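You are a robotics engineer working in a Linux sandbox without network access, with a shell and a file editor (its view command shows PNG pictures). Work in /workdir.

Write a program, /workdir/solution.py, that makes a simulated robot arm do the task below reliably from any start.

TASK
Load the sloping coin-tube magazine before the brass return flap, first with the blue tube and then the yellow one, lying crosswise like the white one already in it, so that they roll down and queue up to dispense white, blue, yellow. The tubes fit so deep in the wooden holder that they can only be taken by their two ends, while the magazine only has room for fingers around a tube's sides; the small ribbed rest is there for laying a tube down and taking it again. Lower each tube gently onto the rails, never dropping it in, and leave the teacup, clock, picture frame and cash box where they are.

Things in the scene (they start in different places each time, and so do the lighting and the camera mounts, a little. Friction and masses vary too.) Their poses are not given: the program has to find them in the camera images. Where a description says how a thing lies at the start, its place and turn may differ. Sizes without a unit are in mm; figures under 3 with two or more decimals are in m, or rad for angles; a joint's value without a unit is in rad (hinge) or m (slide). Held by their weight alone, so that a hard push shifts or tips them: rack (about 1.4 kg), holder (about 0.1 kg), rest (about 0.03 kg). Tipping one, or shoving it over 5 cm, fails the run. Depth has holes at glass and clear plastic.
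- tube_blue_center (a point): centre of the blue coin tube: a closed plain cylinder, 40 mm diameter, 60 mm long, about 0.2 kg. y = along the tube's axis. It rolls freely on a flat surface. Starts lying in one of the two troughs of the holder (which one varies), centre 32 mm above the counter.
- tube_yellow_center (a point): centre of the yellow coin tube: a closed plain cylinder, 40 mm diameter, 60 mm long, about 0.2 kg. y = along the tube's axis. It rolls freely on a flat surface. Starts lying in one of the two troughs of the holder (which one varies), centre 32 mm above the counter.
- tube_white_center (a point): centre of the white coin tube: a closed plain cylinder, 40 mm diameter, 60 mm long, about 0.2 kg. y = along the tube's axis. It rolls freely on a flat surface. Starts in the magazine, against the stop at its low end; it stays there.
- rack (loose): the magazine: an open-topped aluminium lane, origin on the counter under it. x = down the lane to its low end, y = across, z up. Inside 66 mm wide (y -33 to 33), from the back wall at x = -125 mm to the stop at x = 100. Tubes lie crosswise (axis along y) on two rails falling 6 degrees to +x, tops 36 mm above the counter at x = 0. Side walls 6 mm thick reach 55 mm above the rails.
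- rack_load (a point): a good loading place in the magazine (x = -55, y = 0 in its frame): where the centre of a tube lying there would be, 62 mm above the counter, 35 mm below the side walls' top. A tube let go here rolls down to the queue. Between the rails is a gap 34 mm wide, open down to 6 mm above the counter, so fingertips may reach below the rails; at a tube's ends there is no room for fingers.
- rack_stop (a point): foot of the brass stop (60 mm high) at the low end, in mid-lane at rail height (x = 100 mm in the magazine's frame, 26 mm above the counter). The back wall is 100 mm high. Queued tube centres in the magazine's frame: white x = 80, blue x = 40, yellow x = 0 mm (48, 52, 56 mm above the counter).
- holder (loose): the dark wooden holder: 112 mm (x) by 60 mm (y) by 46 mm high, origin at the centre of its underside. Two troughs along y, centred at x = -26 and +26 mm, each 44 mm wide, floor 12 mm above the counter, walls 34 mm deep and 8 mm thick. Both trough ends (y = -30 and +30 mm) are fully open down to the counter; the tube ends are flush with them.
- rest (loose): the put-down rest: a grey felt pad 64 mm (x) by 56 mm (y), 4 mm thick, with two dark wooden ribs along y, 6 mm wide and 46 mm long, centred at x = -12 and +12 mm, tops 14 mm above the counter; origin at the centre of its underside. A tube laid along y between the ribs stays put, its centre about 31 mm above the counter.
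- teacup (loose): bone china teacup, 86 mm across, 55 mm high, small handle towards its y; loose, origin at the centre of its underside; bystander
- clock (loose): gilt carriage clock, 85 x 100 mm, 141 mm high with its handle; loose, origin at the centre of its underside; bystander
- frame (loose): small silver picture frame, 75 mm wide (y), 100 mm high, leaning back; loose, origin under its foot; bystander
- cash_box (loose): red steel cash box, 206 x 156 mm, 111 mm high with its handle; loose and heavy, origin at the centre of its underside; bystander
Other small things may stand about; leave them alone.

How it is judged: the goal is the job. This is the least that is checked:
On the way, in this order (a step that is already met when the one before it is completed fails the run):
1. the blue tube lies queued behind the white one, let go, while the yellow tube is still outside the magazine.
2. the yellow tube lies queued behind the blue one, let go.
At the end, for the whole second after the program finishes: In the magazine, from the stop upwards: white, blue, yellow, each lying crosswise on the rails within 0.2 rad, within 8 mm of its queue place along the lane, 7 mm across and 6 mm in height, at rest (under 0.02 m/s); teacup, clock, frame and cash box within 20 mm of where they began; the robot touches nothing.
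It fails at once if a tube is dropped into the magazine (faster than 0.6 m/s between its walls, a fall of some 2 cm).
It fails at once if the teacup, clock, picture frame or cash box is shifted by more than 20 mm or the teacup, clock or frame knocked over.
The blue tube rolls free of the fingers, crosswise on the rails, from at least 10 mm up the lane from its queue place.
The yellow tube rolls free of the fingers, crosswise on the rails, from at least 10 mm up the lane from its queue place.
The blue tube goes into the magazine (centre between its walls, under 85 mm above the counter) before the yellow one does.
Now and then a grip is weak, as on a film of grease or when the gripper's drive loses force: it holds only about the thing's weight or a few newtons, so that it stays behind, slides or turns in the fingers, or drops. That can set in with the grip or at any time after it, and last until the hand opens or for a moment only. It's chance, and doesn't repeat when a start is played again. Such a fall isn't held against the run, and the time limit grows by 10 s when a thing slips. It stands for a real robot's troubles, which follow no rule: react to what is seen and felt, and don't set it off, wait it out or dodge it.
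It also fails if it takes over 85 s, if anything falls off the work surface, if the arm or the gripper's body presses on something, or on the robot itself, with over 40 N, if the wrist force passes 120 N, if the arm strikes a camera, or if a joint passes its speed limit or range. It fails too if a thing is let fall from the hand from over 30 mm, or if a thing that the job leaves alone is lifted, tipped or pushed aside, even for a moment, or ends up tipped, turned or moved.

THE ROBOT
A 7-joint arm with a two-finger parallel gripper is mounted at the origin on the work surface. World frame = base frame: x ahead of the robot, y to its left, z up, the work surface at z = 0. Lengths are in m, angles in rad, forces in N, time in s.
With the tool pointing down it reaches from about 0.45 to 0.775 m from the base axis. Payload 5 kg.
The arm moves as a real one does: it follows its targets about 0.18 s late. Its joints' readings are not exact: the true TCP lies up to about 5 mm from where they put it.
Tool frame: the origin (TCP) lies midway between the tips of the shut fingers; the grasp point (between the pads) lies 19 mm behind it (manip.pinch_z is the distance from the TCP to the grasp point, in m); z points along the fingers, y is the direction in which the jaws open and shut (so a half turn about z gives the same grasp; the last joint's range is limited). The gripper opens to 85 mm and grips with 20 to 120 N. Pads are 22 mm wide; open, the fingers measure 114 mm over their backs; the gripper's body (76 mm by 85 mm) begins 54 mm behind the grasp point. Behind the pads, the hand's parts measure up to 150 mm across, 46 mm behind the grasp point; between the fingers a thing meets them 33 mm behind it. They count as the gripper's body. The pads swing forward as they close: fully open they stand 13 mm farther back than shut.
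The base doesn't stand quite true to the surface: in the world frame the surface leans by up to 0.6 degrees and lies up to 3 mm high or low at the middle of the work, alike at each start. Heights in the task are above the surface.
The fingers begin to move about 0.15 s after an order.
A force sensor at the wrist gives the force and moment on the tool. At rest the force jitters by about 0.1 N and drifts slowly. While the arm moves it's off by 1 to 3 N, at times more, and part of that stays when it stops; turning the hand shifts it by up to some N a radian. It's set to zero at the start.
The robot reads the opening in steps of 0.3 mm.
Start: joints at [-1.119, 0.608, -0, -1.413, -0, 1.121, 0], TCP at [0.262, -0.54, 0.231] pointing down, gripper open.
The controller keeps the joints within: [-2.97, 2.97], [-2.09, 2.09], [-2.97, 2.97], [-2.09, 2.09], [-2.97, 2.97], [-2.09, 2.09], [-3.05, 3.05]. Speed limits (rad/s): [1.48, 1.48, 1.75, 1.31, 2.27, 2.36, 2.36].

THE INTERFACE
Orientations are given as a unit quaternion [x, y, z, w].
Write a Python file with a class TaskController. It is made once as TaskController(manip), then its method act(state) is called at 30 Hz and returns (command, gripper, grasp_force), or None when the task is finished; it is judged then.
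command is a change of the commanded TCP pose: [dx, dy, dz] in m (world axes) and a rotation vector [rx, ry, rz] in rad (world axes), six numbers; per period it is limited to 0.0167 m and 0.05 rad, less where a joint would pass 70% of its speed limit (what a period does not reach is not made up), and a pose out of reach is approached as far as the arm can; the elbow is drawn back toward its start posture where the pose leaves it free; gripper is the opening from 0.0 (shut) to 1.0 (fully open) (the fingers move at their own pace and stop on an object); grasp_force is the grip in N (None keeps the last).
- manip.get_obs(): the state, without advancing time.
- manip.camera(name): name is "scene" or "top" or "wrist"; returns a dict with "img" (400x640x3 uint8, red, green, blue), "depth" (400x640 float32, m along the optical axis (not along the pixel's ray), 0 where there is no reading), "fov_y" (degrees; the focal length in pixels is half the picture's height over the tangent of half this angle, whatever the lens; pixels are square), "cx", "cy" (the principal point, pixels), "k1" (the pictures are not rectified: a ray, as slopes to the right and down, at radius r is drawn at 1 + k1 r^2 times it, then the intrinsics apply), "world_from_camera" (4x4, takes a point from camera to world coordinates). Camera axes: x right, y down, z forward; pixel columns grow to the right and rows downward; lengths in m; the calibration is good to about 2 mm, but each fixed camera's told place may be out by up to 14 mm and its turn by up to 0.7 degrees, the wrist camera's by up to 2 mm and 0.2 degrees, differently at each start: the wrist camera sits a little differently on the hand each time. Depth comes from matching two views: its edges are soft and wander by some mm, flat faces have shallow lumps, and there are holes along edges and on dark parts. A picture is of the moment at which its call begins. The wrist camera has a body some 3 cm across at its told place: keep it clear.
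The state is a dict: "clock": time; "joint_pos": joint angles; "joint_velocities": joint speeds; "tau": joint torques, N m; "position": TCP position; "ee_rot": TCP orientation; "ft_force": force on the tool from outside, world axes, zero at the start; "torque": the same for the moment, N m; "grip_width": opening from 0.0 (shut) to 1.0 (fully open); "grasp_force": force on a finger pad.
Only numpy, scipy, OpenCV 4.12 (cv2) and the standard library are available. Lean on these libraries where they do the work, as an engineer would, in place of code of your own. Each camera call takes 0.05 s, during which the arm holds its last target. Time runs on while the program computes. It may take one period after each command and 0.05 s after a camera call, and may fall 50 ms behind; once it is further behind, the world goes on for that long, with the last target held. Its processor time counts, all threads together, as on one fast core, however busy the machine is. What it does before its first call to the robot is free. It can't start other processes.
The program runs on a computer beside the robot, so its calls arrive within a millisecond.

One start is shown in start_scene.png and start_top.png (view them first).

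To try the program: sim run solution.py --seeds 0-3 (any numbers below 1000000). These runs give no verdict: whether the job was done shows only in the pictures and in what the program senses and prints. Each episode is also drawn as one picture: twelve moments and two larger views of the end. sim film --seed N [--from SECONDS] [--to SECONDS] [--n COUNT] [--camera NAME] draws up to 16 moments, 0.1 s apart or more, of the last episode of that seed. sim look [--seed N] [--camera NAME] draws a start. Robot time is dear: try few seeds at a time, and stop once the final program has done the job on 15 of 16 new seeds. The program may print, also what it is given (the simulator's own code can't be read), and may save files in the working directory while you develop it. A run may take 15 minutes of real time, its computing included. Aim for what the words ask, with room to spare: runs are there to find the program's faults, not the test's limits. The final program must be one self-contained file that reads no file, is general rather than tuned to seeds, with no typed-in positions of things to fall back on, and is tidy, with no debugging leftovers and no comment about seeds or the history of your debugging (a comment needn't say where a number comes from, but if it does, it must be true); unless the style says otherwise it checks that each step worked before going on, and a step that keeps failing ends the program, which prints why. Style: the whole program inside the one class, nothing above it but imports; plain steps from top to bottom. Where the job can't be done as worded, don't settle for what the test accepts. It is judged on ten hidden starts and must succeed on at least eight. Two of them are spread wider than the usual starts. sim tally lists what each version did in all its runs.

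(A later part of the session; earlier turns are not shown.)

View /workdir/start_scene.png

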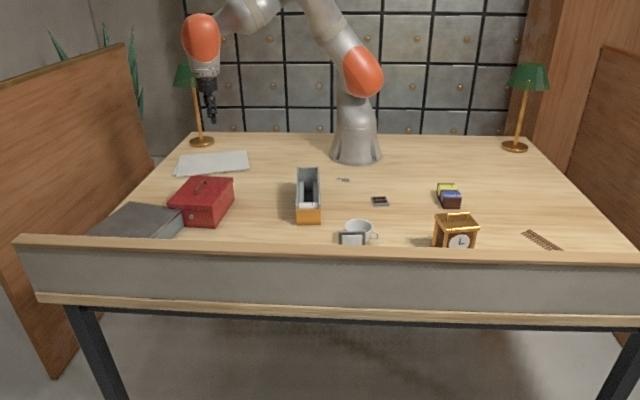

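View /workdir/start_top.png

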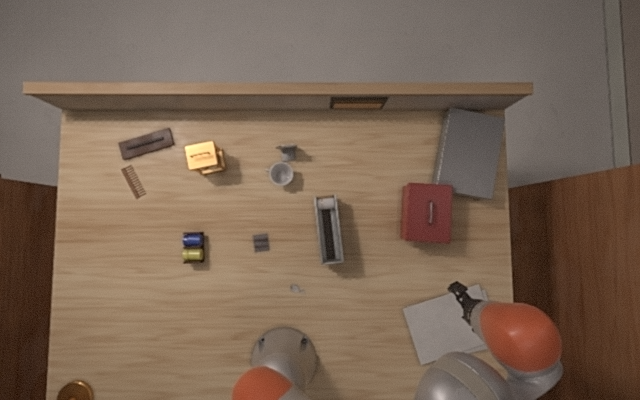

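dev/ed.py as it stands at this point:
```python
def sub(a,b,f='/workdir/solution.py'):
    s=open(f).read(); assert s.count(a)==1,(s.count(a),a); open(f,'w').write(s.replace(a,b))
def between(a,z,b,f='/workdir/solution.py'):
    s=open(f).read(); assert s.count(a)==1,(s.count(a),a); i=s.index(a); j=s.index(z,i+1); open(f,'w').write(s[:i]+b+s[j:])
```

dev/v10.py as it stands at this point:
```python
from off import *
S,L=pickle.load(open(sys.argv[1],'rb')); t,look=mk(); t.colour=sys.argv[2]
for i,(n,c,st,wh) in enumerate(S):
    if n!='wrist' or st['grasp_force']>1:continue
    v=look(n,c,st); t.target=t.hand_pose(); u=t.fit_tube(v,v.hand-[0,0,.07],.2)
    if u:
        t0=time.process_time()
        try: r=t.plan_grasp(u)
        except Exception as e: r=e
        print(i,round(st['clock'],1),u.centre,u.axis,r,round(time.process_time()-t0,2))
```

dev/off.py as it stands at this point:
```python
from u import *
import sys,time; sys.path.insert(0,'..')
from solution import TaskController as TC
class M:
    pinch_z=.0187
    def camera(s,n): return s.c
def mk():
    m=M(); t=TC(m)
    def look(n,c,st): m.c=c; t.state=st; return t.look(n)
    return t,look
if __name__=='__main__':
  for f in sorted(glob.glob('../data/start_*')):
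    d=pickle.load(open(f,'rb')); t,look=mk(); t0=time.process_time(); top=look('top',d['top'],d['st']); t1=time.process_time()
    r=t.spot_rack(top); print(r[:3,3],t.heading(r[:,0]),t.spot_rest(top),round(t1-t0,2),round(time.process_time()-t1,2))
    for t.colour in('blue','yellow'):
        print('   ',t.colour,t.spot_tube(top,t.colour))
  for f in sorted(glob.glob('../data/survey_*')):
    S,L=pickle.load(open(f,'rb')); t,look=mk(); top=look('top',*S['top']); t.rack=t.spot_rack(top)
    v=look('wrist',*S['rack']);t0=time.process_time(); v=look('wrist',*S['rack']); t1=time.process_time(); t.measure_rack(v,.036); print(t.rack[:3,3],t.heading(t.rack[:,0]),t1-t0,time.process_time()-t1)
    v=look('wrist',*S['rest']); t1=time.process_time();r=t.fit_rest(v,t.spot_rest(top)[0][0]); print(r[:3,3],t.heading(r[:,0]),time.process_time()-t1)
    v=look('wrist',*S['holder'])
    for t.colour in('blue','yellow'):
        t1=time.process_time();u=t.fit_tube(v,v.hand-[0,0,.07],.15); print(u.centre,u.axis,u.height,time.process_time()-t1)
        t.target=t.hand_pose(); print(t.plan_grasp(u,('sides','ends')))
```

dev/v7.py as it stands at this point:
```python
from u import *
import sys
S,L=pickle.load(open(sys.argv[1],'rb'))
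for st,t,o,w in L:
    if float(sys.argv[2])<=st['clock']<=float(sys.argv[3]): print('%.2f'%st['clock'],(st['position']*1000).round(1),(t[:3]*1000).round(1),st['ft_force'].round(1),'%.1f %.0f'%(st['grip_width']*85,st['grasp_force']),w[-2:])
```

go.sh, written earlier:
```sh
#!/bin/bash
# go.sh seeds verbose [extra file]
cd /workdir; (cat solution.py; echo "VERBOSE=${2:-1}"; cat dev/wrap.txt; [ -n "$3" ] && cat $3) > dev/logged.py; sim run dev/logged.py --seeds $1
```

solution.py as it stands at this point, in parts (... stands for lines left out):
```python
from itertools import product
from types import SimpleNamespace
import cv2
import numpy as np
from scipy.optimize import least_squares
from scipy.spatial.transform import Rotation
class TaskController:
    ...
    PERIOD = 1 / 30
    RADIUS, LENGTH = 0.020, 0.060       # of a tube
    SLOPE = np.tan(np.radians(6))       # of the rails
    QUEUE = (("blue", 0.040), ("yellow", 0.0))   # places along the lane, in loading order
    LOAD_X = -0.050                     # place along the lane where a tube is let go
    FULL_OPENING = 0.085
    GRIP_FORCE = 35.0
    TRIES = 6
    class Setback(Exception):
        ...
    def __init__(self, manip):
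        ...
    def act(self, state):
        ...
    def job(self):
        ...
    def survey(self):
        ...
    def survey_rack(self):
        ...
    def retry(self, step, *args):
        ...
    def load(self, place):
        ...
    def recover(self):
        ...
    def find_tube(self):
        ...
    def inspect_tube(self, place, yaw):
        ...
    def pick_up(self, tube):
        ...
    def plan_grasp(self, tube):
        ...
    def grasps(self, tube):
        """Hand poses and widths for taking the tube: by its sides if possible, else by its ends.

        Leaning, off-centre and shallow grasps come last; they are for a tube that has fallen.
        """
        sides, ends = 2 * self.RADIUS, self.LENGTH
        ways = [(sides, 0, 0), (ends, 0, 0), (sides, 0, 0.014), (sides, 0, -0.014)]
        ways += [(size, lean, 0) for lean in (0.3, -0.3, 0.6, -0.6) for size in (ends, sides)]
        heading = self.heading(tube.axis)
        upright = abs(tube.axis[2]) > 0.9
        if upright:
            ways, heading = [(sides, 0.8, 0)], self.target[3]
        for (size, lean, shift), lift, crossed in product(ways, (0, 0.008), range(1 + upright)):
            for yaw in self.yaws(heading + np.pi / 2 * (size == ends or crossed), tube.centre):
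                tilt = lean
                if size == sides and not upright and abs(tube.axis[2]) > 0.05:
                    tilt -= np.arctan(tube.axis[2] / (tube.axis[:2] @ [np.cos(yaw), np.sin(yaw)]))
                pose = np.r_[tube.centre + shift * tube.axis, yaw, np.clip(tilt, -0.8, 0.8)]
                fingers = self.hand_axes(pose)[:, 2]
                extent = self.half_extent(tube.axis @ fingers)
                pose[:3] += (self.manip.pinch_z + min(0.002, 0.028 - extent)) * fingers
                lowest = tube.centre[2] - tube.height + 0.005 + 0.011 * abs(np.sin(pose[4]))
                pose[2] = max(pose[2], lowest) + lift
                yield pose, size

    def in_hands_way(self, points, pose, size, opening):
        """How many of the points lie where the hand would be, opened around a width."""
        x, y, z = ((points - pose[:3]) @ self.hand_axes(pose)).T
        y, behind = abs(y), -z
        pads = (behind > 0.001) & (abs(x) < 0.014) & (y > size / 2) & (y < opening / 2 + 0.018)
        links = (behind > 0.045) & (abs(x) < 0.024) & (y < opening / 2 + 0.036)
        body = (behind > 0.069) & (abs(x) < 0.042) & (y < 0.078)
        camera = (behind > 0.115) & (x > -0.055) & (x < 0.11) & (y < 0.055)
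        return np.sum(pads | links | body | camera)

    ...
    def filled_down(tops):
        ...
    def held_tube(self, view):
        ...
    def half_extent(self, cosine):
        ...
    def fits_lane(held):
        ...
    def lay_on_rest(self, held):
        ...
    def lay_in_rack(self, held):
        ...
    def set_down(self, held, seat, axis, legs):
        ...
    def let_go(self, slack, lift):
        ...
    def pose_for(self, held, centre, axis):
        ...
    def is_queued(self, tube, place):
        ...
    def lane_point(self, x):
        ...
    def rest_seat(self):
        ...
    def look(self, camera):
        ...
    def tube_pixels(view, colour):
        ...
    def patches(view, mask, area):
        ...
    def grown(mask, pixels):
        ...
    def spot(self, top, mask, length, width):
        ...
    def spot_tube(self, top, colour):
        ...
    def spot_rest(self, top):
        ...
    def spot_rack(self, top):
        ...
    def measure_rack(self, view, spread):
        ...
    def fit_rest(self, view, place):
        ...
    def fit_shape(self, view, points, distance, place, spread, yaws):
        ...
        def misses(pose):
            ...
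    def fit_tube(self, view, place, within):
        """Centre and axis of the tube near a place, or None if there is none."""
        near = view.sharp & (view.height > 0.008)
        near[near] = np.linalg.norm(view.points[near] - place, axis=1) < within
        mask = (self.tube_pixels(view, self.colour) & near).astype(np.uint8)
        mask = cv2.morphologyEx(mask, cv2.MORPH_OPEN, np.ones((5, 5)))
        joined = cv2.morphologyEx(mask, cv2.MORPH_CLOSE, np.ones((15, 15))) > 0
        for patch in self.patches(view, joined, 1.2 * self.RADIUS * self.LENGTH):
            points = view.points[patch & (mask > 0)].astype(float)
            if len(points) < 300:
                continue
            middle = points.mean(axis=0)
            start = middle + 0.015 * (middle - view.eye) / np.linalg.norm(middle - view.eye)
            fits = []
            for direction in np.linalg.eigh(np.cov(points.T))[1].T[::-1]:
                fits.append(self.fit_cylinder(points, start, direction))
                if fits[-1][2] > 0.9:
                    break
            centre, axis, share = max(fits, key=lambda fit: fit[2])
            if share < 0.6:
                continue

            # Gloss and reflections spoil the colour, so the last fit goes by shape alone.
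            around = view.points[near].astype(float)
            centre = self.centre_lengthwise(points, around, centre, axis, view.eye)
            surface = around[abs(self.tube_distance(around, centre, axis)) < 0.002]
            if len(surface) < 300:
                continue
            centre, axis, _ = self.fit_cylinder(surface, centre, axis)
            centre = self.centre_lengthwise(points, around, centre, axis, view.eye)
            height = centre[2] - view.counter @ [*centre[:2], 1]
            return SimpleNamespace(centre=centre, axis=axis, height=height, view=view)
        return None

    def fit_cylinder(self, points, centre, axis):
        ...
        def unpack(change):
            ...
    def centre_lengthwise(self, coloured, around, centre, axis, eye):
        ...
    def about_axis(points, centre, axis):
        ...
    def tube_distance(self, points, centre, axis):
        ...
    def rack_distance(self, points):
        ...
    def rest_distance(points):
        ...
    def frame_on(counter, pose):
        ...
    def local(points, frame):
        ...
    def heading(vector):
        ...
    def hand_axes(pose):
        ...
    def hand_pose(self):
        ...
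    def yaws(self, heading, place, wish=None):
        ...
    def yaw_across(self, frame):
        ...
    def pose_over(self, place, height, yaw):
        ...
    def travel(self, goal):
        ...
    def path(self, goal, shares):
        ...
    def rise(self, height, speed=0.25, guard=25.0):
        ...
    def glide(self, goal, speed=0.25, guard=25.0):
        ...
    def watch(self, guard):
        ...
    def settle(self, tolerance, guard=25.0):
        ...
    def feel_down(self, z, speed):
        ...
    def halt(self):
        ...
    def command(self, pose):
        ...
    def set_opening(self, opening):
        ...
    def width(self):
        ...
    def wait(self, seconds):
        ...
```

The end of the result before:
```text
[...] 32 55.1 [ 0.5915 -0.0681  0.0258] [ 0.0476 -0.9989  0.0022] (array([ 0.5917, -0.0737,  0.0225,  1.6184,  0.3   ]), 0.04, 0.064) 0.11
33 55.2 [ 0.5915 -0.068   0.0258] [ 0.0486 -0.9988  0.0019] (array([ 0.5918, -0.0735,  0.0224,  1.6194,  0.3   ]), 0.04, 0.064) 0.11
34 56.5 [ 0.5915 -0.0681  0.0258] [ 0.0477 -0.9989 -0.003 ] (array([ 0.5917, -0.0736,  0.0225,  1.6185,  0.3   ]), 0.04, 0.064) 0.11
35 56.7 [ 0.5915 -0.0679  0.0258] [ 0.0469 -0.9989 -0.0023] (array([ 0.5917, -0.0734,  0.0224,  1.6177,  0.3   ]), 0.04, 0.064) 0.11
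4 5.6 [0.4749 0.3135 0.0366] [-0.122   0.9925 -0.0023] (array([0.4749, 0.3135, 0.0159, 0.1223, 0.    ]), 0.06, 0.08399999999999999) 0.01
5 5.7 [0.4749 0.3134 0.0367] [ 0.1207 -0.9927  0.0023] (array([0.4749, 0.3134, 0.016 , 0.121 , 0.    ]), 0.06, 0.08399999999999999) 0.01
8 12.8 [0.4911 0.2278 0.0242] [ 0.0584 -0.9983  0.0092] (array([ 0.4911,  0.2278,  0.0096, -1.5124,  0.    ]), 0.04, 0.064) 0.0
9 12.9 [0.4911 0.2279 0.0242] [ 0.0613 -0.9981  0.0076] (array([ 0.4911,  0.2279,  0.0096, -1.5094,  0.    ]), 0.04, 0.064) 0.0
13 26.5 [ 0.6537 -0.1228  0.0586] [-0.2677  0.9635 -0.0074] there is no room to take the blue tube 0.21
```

```bash
cd /workdir/dev; python3 - <<'E'
from ed import *
sub('(abs(x) < 0.042) & (y < 0.078)','(abs(x) < 0.042) & (y < 0.047)')
sub('(y < opening / 2 + 0.036)','(y < np.where(behind < 0.06, opening / 2 + 0.036, 0.078))')
between('''                pose[:3] += (self.manip.pinch_z + min(''','''                yield pose, size''','''                depth = self.manip.pinch_z + min(0.002, 0.028 - extent)
                room = (tube.height - 0.005 - 0.011 * abs(np.sin(pose[4]))) / np.cos(pose[4])
                pose[:3] += min(depth, room, deepest) * fingers
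''')
sub('''for (size, lean, shift), lift, crossed in product(ways, (0, 0.008), range(1 + upright)):''','''for deepest, (size, lean, shift), crossed in product((np.inf, 0.009), ways, range(1 + upright)):''')
sub('''        ways = [(sides, 0, 0), (ends, 0, 0), (sides, 0, 0.014), (sides, 0, -0.014)]
''','''        ways = [(sides, 0, 0), (ends, 0, 0)]
        ways += [(sides, 0, shift) for shift in (0.012, -0.012, 0.02, -0.02)]
''')
E
OMP_NUM_THREADS=1 python3 v10.py ../data/run_216733725 yellow | sed -n '3,4p;9,10p'
cat > v11.py <<'E'
from off import *
S,L=pickle.load(open(sys.argv[1],'rb')); t,look=mk(); t.colour=sys.argv[2]; i=int(sys.argv[3])
fc=t.fit_cylinder
def w(*a):
    r=fc(*a); print(len(a[0]),a[1:],r); return r
t.fit_cylinder=w
n,c,st,wh=S[i]; v=look(n,c,st); t.fit_tube(v,v.hand-[0,0,.07],.2)
im=c['img'][...,::-1].copy(); im2=im.copy(); im2[t.tube_pixels(v,t.colour)&v.sharp]=(0,255,0); cv2.imwrite('../m.png',np.hstack([im,im2]))
E
python3 v11.py ../data/run_216733725 yellow 8
```

View /workdir/m.png

```text
8 12.8 [0.5226 0.3081 0.0363] [-0.3696 -0.0542  0.9276] (array([0.5224, 0.3016, 0.03  , 1.5505, 0.8   ]), 0.04, 0.064) 0.02
9 12.9 [0.5227 0.3083 0.0362] [-0.2991 -0.0389  0.9534] (array([0.5226, 0.3018, 0.0299, 1.5505, 0.8   ]), 0.04, 0.064) 0.02
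26 50.8 [ 0.5916 -0.0681  0.0258] [ 0.0415 -0.9991 -0.0013] (array([ 0.5908, -0.0481,  0.0112, -1.5293,  0.    ]), 0.04, 0.064) 0.07
27 50.9 [ 0.5915 -0.0681  0.0259] [ 0.0421 -0.9991  0.002 ] (array([ 0.5906, -0.0481,  0.0112, -1.5286,  0.    ]), 0.04, 0.064) 0.06
2147 (array([0.5221, 0.2989, 0.0276]), array([-0.2707,  0.0025,  0.9627])) (array([0.5275, 0.3088, 0.0252]), array([-0.3831, -0.0625,  0.9216]), np.float64(0.702513966480447))
2147 (array([0.5221, 0.2989, 0.0276]), array([-0.9589, -0.0896, -0.2694])) (array([0.5219, 0.3084, 0.0479]), array([ 0.1061, -0.013 , -0.9943]), np.float64(0.6396648044692738))
2147 (array([0.5221, 0.2989, 0.0276]), array([-0.0855,  0.996 , -0.0267])) (array([0.5273, 0.3081, 0.0243]), array([-0.3334, -0.0034,  0.9428]), np.float64(0.6508379888268156))
2076 (array([0.5229, 0.308 , 0.0363]), array([-0.3831, -0.0625,  0.9216])) (array([0.5255, 0.3085, 0.029 ]), array([-0.3696, -0.0542,  0.9276]), np.float64(0.7658959537572254))
```

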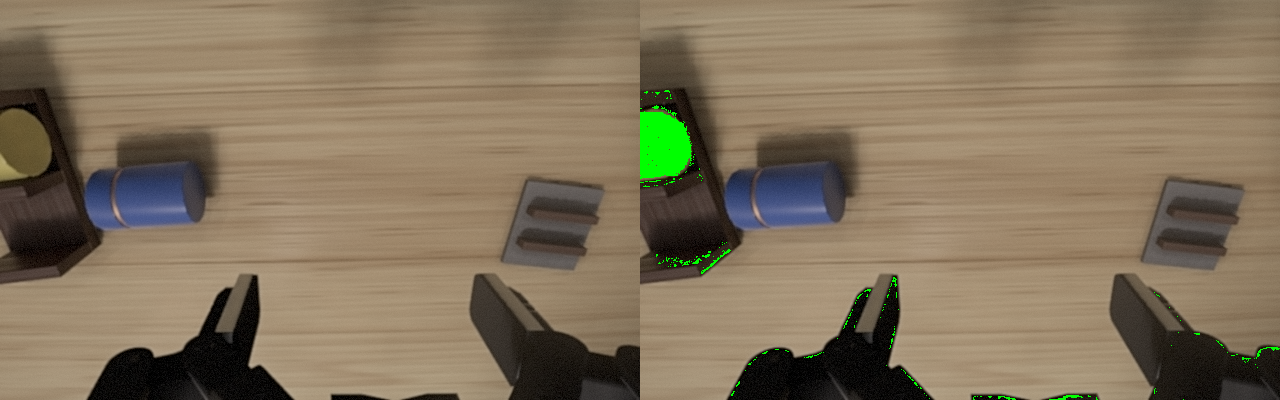

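```bash
cd /workdir/dev; python3 - <<'E'
from ed import *
between('''            start = middle + 0.015''','''                if fits[-1][2]''','''            sight = (middle - view.eye) / np.linalg.norm(middle - view.eye)
            fits = []
            for axis in (*np.linalg.eigh(np.cov(points.T))[1].T[::-1], np.array([0, 0, 1.0])):
                start = middle + 0.016 * sight + 0.016 * (axis @ sight) * axis
                fits.append(self.fit_cylinder(points, start, axis))
''')
E
python3 v11.py ../data/run_216733725 yellow 8
cat > syn.py <<'E'
from off import *
S,L=pickle.load(open('../data/run_216733725','rb')); n,c0,st,_=S[4]
t,look=mk(); t.colour='blue'; rng=np.random.default_rng(0)
T=c0['world_from_camera']; D=rays(c0)@T[:3,:3].T; o=T[:3,3]
def render(c,a):
    z=-o[2]/D[...,2]; w=o-c; da=D@a; wa=w@a; Dp=D-da[...,None]*a; wp=w-wa*a
    A=(Dp**2).sum(-1); B=Dp@wp; C=wp@wp-.0004; disc=B*B-A*C; r=np.sqrt(np.maximum(disc,0))
    t0,t1=(-B-r)/A,(-B+r)/A; s0,s1=(-.03-wa)/da,(.03-wa)/da
    lo=np.maximum(t0,np.minimum(s0,s1)); hi=np.minimum(t1,np.maximum(s0,s1)); hit=(disc>0)&(lo<hi)
    d=cv2.GaussianBlur(np.where(hit,lo,z).astype(np.float32),(0,0),.8)+rng.normal(0,.0005,z.shape).astype(np.float32)
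    img=np.where(hit[...,None],[55,70,130],[160,135,109]).astype(np.uint8)
    return dict(c0,depth=d,img=img)
for kind in('lying','upright','tilted'):
    err=[]
    for k in range(30):
        y=rng.uniform(0,6.3); p={'lying':0,'upright':np.pi/2,'tilted':rng.uniform(.1,1.2)}[kind]
        a=np.array([np.cos(y)*np.cos(p),np.sin(y)*np.cos(p),np.sin(p)]); c=np.r_[st['position'][:2]+rng.uniform(-.05,.05,2),t.half_extent(a[2])]
        u=t.fit_tube(look('wrist',render(c,a),st),c,.2)
        err.append((99,99) if u is None else (np.linalg.norm(u.centre-c)*1000,np.degrees(np.arccos(min(1,abs(u.axis@a))))))
    print(kind,np.sort(np.array(err),0)[[15,-3,-2,-1]].T.round(1).tolist())
E
python3 syn.py
```

```text
2147 (array([0.5249, 0.2995, 0.0161]), array([-0.2707,  0.0025,  0.9627])) (array([0.5275, 0.3088, 0.0252]), array([-0.3823, -0.0623,  0.9219]), np.float64(0.702513966480447))
2147 (array([0.5176, 0.2991, 0.0256]), array([-0.9589, -0.0896, -0.2694])) (array([0.526 , 0.3086, 0.0246]), array([ 0.2657,  0.0434, -0.9631]), np.float64(0.6899441340782123))
2147 (array([0.521 , 0.31  , 0.0265]), array([-0.0855,  0.996 , -0.0267])) (array([0.5252, 0.3194, 0.0363]), array([-0.1249,  0.9922, -0.002 ]), np.float64(0.9497206703910615))
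2353 (array([0.5252, 0.3194, 0.0363]), array([-0.1249,  0.9922, -0.002 ])) (array([0.5246, 0.3193, 0.0359]), array([-0.1277,  0.9918, -0.0021]), np.float64(0.9414012738853503))
lying [[0.7, 1.0, 1.1, 1.1], [0.1, 0.2, 0.2, 0.2]]
upright [[0.1, 1.3, 1.4, 1.5], [0.2, 0.3, 0.4, 0.4]]
tilted [[0.0, 0.7, 0.8, 0.9], [0.1, 0.2, 0.2, 0.3]]
```

```bash
cd /workdir/dev; cat > dt.sh <<'E'
#!/bin/bash
cd /workdir/dev; (echo "DROPS=$2"; cat drop.txt) > d1.txt; ./go.sh $1 ${3:-1} dev/d1.txt | grep -v '_distance\|drawn\|^1 run\|felt True above end 3'
E
chmod +x dt.sh
./dt.sh 1 "[('blue','pick_up/rise',0,.6),('yellow','lay_in_rack',.8,.3)]"
./dt.sh 5 "[('blue','lay_on_rest',1.4,.3),('yellow','lay_in_rack',1.0,.3)]"
```

```text
seed 1: ran (62.17 s, 0.72 s of it while the program computed)
  peaks (forces smoothed over 0.04 s; joint_speed as a share of its limit): {'wrist_N': 54.0, 'joint_speed': 0.56}
  printed:
    /workdir/data/run_217304190
        5.8 grasp [0.4751 0.3135 0.0366] [ 0.1237 -0.9923  0.0018] 0.0317 [0.4751 0.3135 0.0159 0.124  0.    ] 0.06 0.08399999999999999
        7.9 FORCED SLIP [0.4751 0.3135 0.0161]
        8.5 held [-0.3428  0.1649  7.8949] [-0.0016 -1.      0.0029] w 61.8 F 0
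        8.8 felt True above end 27.5 [-1.8564 -3.4334 49.4255]
    9.9 s: the grip on the blue tube was weak.
       11.6 grasp [0.4753 0.3142 0.0365] [-0.1148  0.9934 -0.0061] 0.0317 [0.4753 0.3142 0.0158 0.115  0.    ] 0.06 0.08399999999999999
       14.2 held [  0.1954  -0.2538 -20.3647] [ 0.0086  1.     -0.0017] w 59.4 F 38
       17.3 held [  0.2477  -0.2459 -20.3848] [-0.0022 -1.      0.0003] w 59.4 F 38
       22.5 grasp [ 0.4569 -0.0435  0.0353] [-0.1379 -0.9904  0.0022] 0.0313 [ 0.4569 -0.0435  0.0146 -1.7092  0.    ] 0.04 0.064
       25.1 held [  0.0588  -0.3982 -20.4135] [-1.      0.0038  0.0004] w 38.9 F 35
       27.0 held [  0.042   -0.4092 -20.4231] [-1.      0.0034  0.0007] w 38.9 F 35
       33.0 queued True [-0.0064  3.3517 -0.5556] [-0.0065  1.     -0.0018]
       35.0 grasp [0.5268 0.3192 0.0374] [ 0.1174 -0.9931 -0.0003] 0.0317 [0.5268 0.3192 0.0167 0.1177 0.    ] 0.06 0.08399999999999999
       37.8 held [  0.1038  -0.3987 -20.2492] [0.0028 1.     0.0034] w 59.4 F 38
       41.0 held [  0.1326  -0.3598 -20.3677] [-0.0014 -1.     -0.0018] w 59.4 F 38
       46.1 grasp [ 0.4566 -0.0451  0.0352] [-0.1467 -0.9892 -0.0044] 0.0312 [ 0.4566 -0.0451  0.0145 -1.718   0.    ] 0.04 0.064
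       48.8 held [  0.2554  -0.3076 -20.4165] [ 0.9999 -0.0071  0.0103] w 38.9 F 35
       49.6 FORCED SLIP [ 0.459  -0.0466  0.1201]
    50.3 s: the yellow tube slipped out of the fingers.
       53.6 queued False [-33.0132  79.7662 -36.8896] [-0.311  -0.9504 -0.0051]
    53.6 s: there is no room to take the yellow tube.
       55.2 queued False [-33.2681  78.5182 -36.8868] [-0.3039 -0.9527 -0.0045]
    55.2 s: there is no room to take the yellow tube.
       56.8 queued False [-33.1205  78.761  -36.8813] [-0.3041 -0.9527  0.0001]
    56.8 s: there is no room to take the yellow tube.
       58.3 queued False [-33.3064  78.6535 -36.8058] [-0.3036 -0.9528  0.0005]
    58.3 s: there is no room to take the yellow tube.
       59.8 queued False [-33.153   78.9109 -36.837 ] [-0.316  -0.9488 -0.0027]
    59.8 s: there is no room to take the yellow tube.
    Stopped: 6 tries failed; in the last, there is no room to take the yellow tube.
seed 5: ran (69.78 s, 0.24 s of it while the program computed)
  peaks (forces smoothed over 0.04 s; joint_speed as a share of its limit): {'wrist_N': 10.01, 'joint_speed': 0.58}
  printed:
    /workdir/data/run_217522558
        6.6 grasp [0.4207 0.3588 0.0347] [ 0.1147 -0.9934  0.0048] 0.0318 [0.4207 0.3588 0.014  0.115  0.    ] 0.06 0.08399999999999999
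        9.3 held [  0.4278   1.7399 -20.3602] [ 0.0036  1.     -0.0038] w 59.4 F 38
       10.8 FORCED SLIP [0.4716 0.261  0.0844]
    11.5 s: the blue tube slipped out of the fingers.
       13.8 grasp [0.5187 0.1984 0.0235] [ 0.      1.     -0.0045] 0.0197 [ 0.5187  0.1984  0.0088 -1.5708  0.    ] 0.04 0.064
       17.8 held [ -0.3785   1.3181 -14.1627] [-1.      0.0011 -0.002 ] w 38.6 F 35
       20.5 held [ -0.4193   1.2996 -14.1813] [1.     0.0015 0.0011] w 38.6 F 35
       26.4 queued True [ 0.1541  3.1067 -0.9202] [-0.0013 -1.      0.0082]
       29.2 grasp [0.3696 0.354  0.0339] [-0.1058  0.9944  0.0019] 0.0317 [0.3696 0.354  0.0132 0.106  0.    ] 0.06 0.08399999999999999
       32.2 held [ -0.7661   1.4308 -20.3966] [-0.0056  1.      0.0024] w 59.4 F 38
       35.3 held [ -0.7677   1.5091 -20.3707] [ 0.0054 -1.      0.0022] w 59.4 F 38
       40.4 grasp [0.5049 0.0296 0.0345] [-0.1064 -0.9943 -0.0012] 0.0312 [ 0.5049  0.0296  0.0138 -1.6774  0.    ] 0.04 0.064
       43.1 held [ -1.9533   1.411  -20.461 ] [1.     0.0003 0.0024] w 38.9 F 35
       44.1 FORCED SLIP [0.5099 0.0026 0.1177]
    44.7 s: the yellow tube slipped out of the fingers.
       47.5 grasp [0.5795 0.0314 0.0241] [-0.1528 -0.9883  0.0042] 0.0196 [ 0.583   0.0309  0.0128 -0.1534 -0.3   ] 0.06 0.08399999999999999
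       51.5 held [  2.4926   1.5851 -10.8161] [ 0.0082  1.     -0.005 ] w 59.1 F 38
       53.0 held [  2.5199   1.7674 -10.8037] [-0.0066 -1.      0.0038] w 59.1 F 38
       58.2 grasp [0.5033 0.0304 0.0345] [-0.1425 -0.9898  0.0005] 0.0313 [ 0.5033  0.0304  0.0138 -1.7138  0.    ] 0.04 0.064
       60.9 held [ -0.0346   1.376  -20.4767] [ 1.     -0.0012 -0.0004] w 38.9 F 35
       62.6 held [ -0.0557   1.3636 -20.4514] [ 1.     -0.0003  0.0012] w 38.9 F 35
       68.3 queued True [ 0.2656  3.1988 -0.7421] [ 0.0016 -1.      0.0053]
    Done: the tubes are queued white, blue, yellow.
```

```bash
cd /workdir/dev; python3 v7.py ../data/run_217304190 8.3 9.3; cat > v12.py <<'E'
from off import *
S,L=pickle.load(open(sys.argv[1],'rb')); t,look=mk(); t.colour=sys.argv[2]
i=min(range(len(S)),key=lambda i:abs(S[i][2]['clock']-float(sys.argv[3]))+(S[i][0]!='wrist')*9)
n,c,st,wh=S[i]; v=look(n,c,st); t.target=t.hand_pose(); u=t.fit_tube(v,v.hand-[0,0,.07],.2); print(u.centre,u.axis)
ih=t.in_hands_way
def w(p,pose,size,o):
    r=ih(p,pose,size,o); print(pose,size,round(o,3),r); return r
t.in_hands_way=w
try: t.plan_grasp(u)
except Exception as e: print(e)
cv2.imwrite('../m.png',np.hstack([c['img'][...,::-1],hcol(v.height,0,.11,v.sharp)]))
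E
python3 v12.py ../data/run_217304190 yellow 53.6 | head -54
```

View /workdir/m.png

```text
8.30 [475.2 313.5  37.3] [475.1 313.5  45.9] [1.2 7.1 1.6] 61.8 0 ['pick_up', 'settle']
8.33 [475.2 313.5  39.6] [475.1 313.5  45.9] [1.6 6.  1. ] 61.8 0 ['pick_up', 'settle']
8.37 [475.2 313.5  41.4] [475.1 313.5  45.9] [1.5 6.2 1.4] 61.8 0 ['pick_up', 'settle']
8.40 [475.2 313.5  42.7] [475.1 313.5  45.9] [2.3 6.2 1. ] 61.8 0 ['pick_up', 'settle']
8.43 [475.2 313.5  43.7] [475.1 313.5  45.9] [2.  6.4 0.4] 61.8 0 ['pick_up', 'settle']
8.47 [475.2 313.5  44.4] [475.1 313.5  44.9] [2.  6.2 0. ] 61.8 0 ['feel_down', 'feel_down']
8.55 [475.1 313.5  45.3] [475.1 313.5  43.9] [1.8 6.4 0.2] 61.8 0 ['feel_down', 'feel_down']
8.58 [475.1 313.5  45.4] [475.1 313.5  42.9] [1.9 6.3 0.3] 61.8 0 ['feel_down', 'feel_down']
8.62 [475.1 313.5  45.4] [475.1 313.5  41.9] [1.9 6.3 0.3] 61.8 0 ['feel_down', 'feel_down']
8.65 [475.1 313.5  45.2] [475.1 313.5  40.9] [1.7 6.3 0.3] 61.8 0 ['feel_down', 'feel_down']
8.68 [475.1 313.5  44.7] [475.1 313.5  39.9] [ 2.   6.2 -0. ] 61.8 0 ['feel_down', 'feel_down']
8.72 [475.1 313.5  44.1] [475.1 313.5  38.9] [ 1.9  6.1 -0.1] 60.4 0 ['feel_down', 'feel_down']
8.75 [475.3 313.6  43.7] [475.3 313.6  43.7] [-0.6  2.4 43.8] 58.7 30 ['feel_down', 'halt']
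8.78 [475.7 313.8  43.4] [475.3 313.6  43.7] [ 0.2  2.8 49.5] 58.7 31 ['set_opening', 'wait']
8.82 [475.9 313.8  43.1] [475.3 313.6  43.7] [-2.5 -1.4 62.4] 58.7 33 ['set_opening', 'wait']
8.85 [476.1 313.8  43.2] [475.3 313.6  43.7] [-1.8 -0.1 49.5] 58.7 32 ['set_opening', 'wait']
8.88 [476.  313.8  43.4] [475.3 313.6  43.7] [-1.3  1.2 35.7] 58.7 30 ['set_opening', 'wait']
8.92 [475.9 313.8  43.5] [475.3 313.6  43.7] [-1.   2.6 27.2] 58.7 31 ['set_opening', 'wait']
8.95 [475.7 313.8  43.6] [475.3 313.6  43.7] [ 2.   6.7 -0.7] 60.1 0 ['set_opening', 'wait']
8.98 [475.5 313.7  43.4] [475.3 313.6  43.7] [ 1.4  6.1 -0.3] 64.5 0 ['set_opening', 'wait']
9.02 [475.3 313.7  43.3] [475.3 313.6  43.7] [ 1.8  6.1 -0.3] 69.3 0 ['set_opening', 'wait']
9.05 [475.3 313.6  43.4] [475.3 313.6  43.7] [ 2.   6.2 -0.1] 73.7 0 ['set_opening', 'wait']
9.08 [475.3 313.6  43.5] [475.3 313.6  43.7] [ 1.9  6.1 -0. ] 78.2 0 ['set_opening', 'wait']
9.12 [475.3 313.6  43.5] [475.3 313.6  43.7] [1.9 6.1 0.2] 81.9 0 ['set_opening', 'wait']
9.15 [475.3 313.6  43.6] [475.3 313.6  43.7] [2.1 6.2 0.1] 82.6 0 ['set_opening', 'wait']
9.18 [475.3 313.6  43.6] [475.3 313.6  43.7] [2.  6.1 0.1] 82.6 0 ['set_opening', 'wait']
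9.22 [475.3 313.6  43.6] [475.3 313.6  43.7] [2.  6.2 0.1] 82.6 0 ['set_opening', 'wait']
9.25 [475.3 313.6  43.6] [475.3 313.6  44.1] [2.1 6.3 0.1] 82.6 0 ['rise', 'glide']
9.28 [475.3 313.6  43.6] [475.3 313.6  45.2] [ 2.   6.3 -0. ] 82.6 0 ['rise', 'glide']
[ 0.563  -0.0688  0.0252] [-0.0439 -0.999  -0.0045]
[ 0.563  -0.0688  0.0108 -1.6147  0.    ] 0.04 0.064 1821
[ 0.563  -0.0688  0.0108 -1.6147  0.    ] 0.04 0.052 1565
[ 0.563  -0.0688  0.0108  1.5269  0.    ] 0.04 0.064 1821
[ 0.563  -0.0688  0.0108  1.5269  0.    ] 0.04 0.052 1565
[ 0.563  -0.0688  0.0108 -0.0439  0.    ] 0.06 0.084 5182
[ 0.563  -0.0688  0.0108 -0.0439  0.    ] 0.06 0.072 4432
[ 0.5625 -0.0807  0.0107 -1.6147  0.    ] 0.04 0.064 3411
[ 0.5625 -0.0807  0.0107 -1.6147  0.    ] 0.04 0.052 3130
[ 0.5625 -0.0807  0.0107  1.5269  0.    ] 0.04 0.064 3411
[ 0.5625 -0.0807  0.0107  1.5269  0.    ] 0.04 0.052 3130
[ 0.5636 -0.0568  0.0108 -1.6147  0.    ] 0.04 0.064 1046
[ 0.5636 -0.0568  0.0108 -1.6147  0.    ] 0.04 0.052 809
[ 0.5636 -0.0568  0.0108  1.5269  0.    ] 0.04 0.064 1046
[ 0.5636 -0.0568  0.0108  1.5269  0.    ] 0.04 0.052 809
[ 0.5622 -0.0887  0.0107 -1.6147  0.    ] 0.04 0.064 4562
[ 0.5622 -0.0887  0.0107 -1.6147  0.    ] 0.04 0.052 4111
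[ 0.5622 -0.0887  0.0107  1.5269  0.    ] 0.04 0.064 4562
[ 0.5622 -0.0887  0.0107  1.5269  0.    ] 0.04 0.052 4111
[ 0.5639 -0.0488  0.0108 -1.6147  0.    ] 0.04 0.064 831
[ 0.5639 -0.0488  0.0108 -1.6147  0.    ] 0.04 0.052 636
[ 0.5639 -0.0488  0.0108  1.5269  0.    ] 0.04 0.064 831
[ 0.5639 -0.0488  0.0108  1.5269  0.    ] 0.04 0.052 636
[ 0.5596 -0.0686  0.014  -0.0439  0.3   ] 0.06 0.084 5085
[ 0.5596 -0.0686  0.014  -0.0439  0.3   ] 0.06 0.072 4388
[ 0.5632 -0.0653  0.014  -1.6147  0.3   ] 0.04 0.064 5104
[ 0.5632 -0.0653  0.014  -1.6147  0.3   ] 0.04 0.052 4862
[ 0.5629 -0.0722  0.014   1.5269  0.3   ] 0.04 0.064 733
[ 0.5629 -0.0722  0.014   1.5269  0.3   ] 0.04 0.052 575
[ 0.5665 -0.0689  0.014  -0.0439 -0.3   ] 0.06 0.084 5498
[ 0.5665 -0.0689  0.014  -0.0439 -0.3   ] 0.06 0.072 4722
[ 0.5629 -0.0722  0.014  -1.6147 -0.3   ] 0.04 0.064 733
[ 0.5629 -0.0722  0.014  -1.6147 -0.3   ] 0.04 0.052 575
[ 0.5632 -0.0653  0.014   1.5269 -0.3   ] 0.04 0.064 4840
[ 0.5632 -0.0653  0.014   1.5269 -0.3   ] 0.04 0.052 4598
[ 0.5574 -0.0685  0.017  -0.0439  0.6   ] 0.06 0.084 8705
[ 0.5574 -0.0685  0.017  -0.0439  0.6   ] 0.06 0.072 8035
[ 0.5633 -0.0631  0.017  -1.6147  0.6   ] 0.04 0.064 8764
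[ 0.5633 -0.0631  0.017  -1.6147  0.6   ] 0.04 0.052 8536
[ 0.5628 -0.0744  0.017   1.5269  0.6   ] 0.04 0.064 549
[ 0.5628 -0.0744  0.017   1.5269  0.6   ] 0.04 0.052 427
[ 0.5628 -0.0744  0.017  -1.6147 -0.6   ] 0.04 0.064 549
[ 0.5628 -0.0744  0.017  -1.6147 -0.6   ] 0.04 0.052 427
[ 0.5633 -0.0631  0.017   1.5269 -0.6   ] 0.04 0.064 8488
[ 0.5633 -0.0631  0.017   1.5269 -0.6   ] 0.04 0.052 8260
[ 0.563  -0.0688  0.0162 -1.6147  0.    ] 0.04 0.064 862
[ 0.563  -0.0688  0.0162 -1.6147  0.    ] 0.04 0.052 766
[ 0.563  -0.0688  0.0162  1.5269  0.    ] 0.04 0.064 862
[ 0.563  -0.0688  0.0162  1.5269  0.    ] 0.04 0.052 766
[ 0.563  -0.0688  0.0162 -0.0439  0.    ] 0.06 0.084 4765
[ 0.563  -0.0688  0.0162 -0.0439  0.    ] 0.06 0.072 4090
[ 0.5625 -0.0807  0.0162 -1.6147  0.    ] 0.04 0.064 2407
[ 0.5625 -0.0807  0.0162 -1.6147  0.    ] 0.04 0.052 2266
[ 0.5625 -0.0807  0.0162  1.5269  0.    ] 0.04 0.064 2407
```

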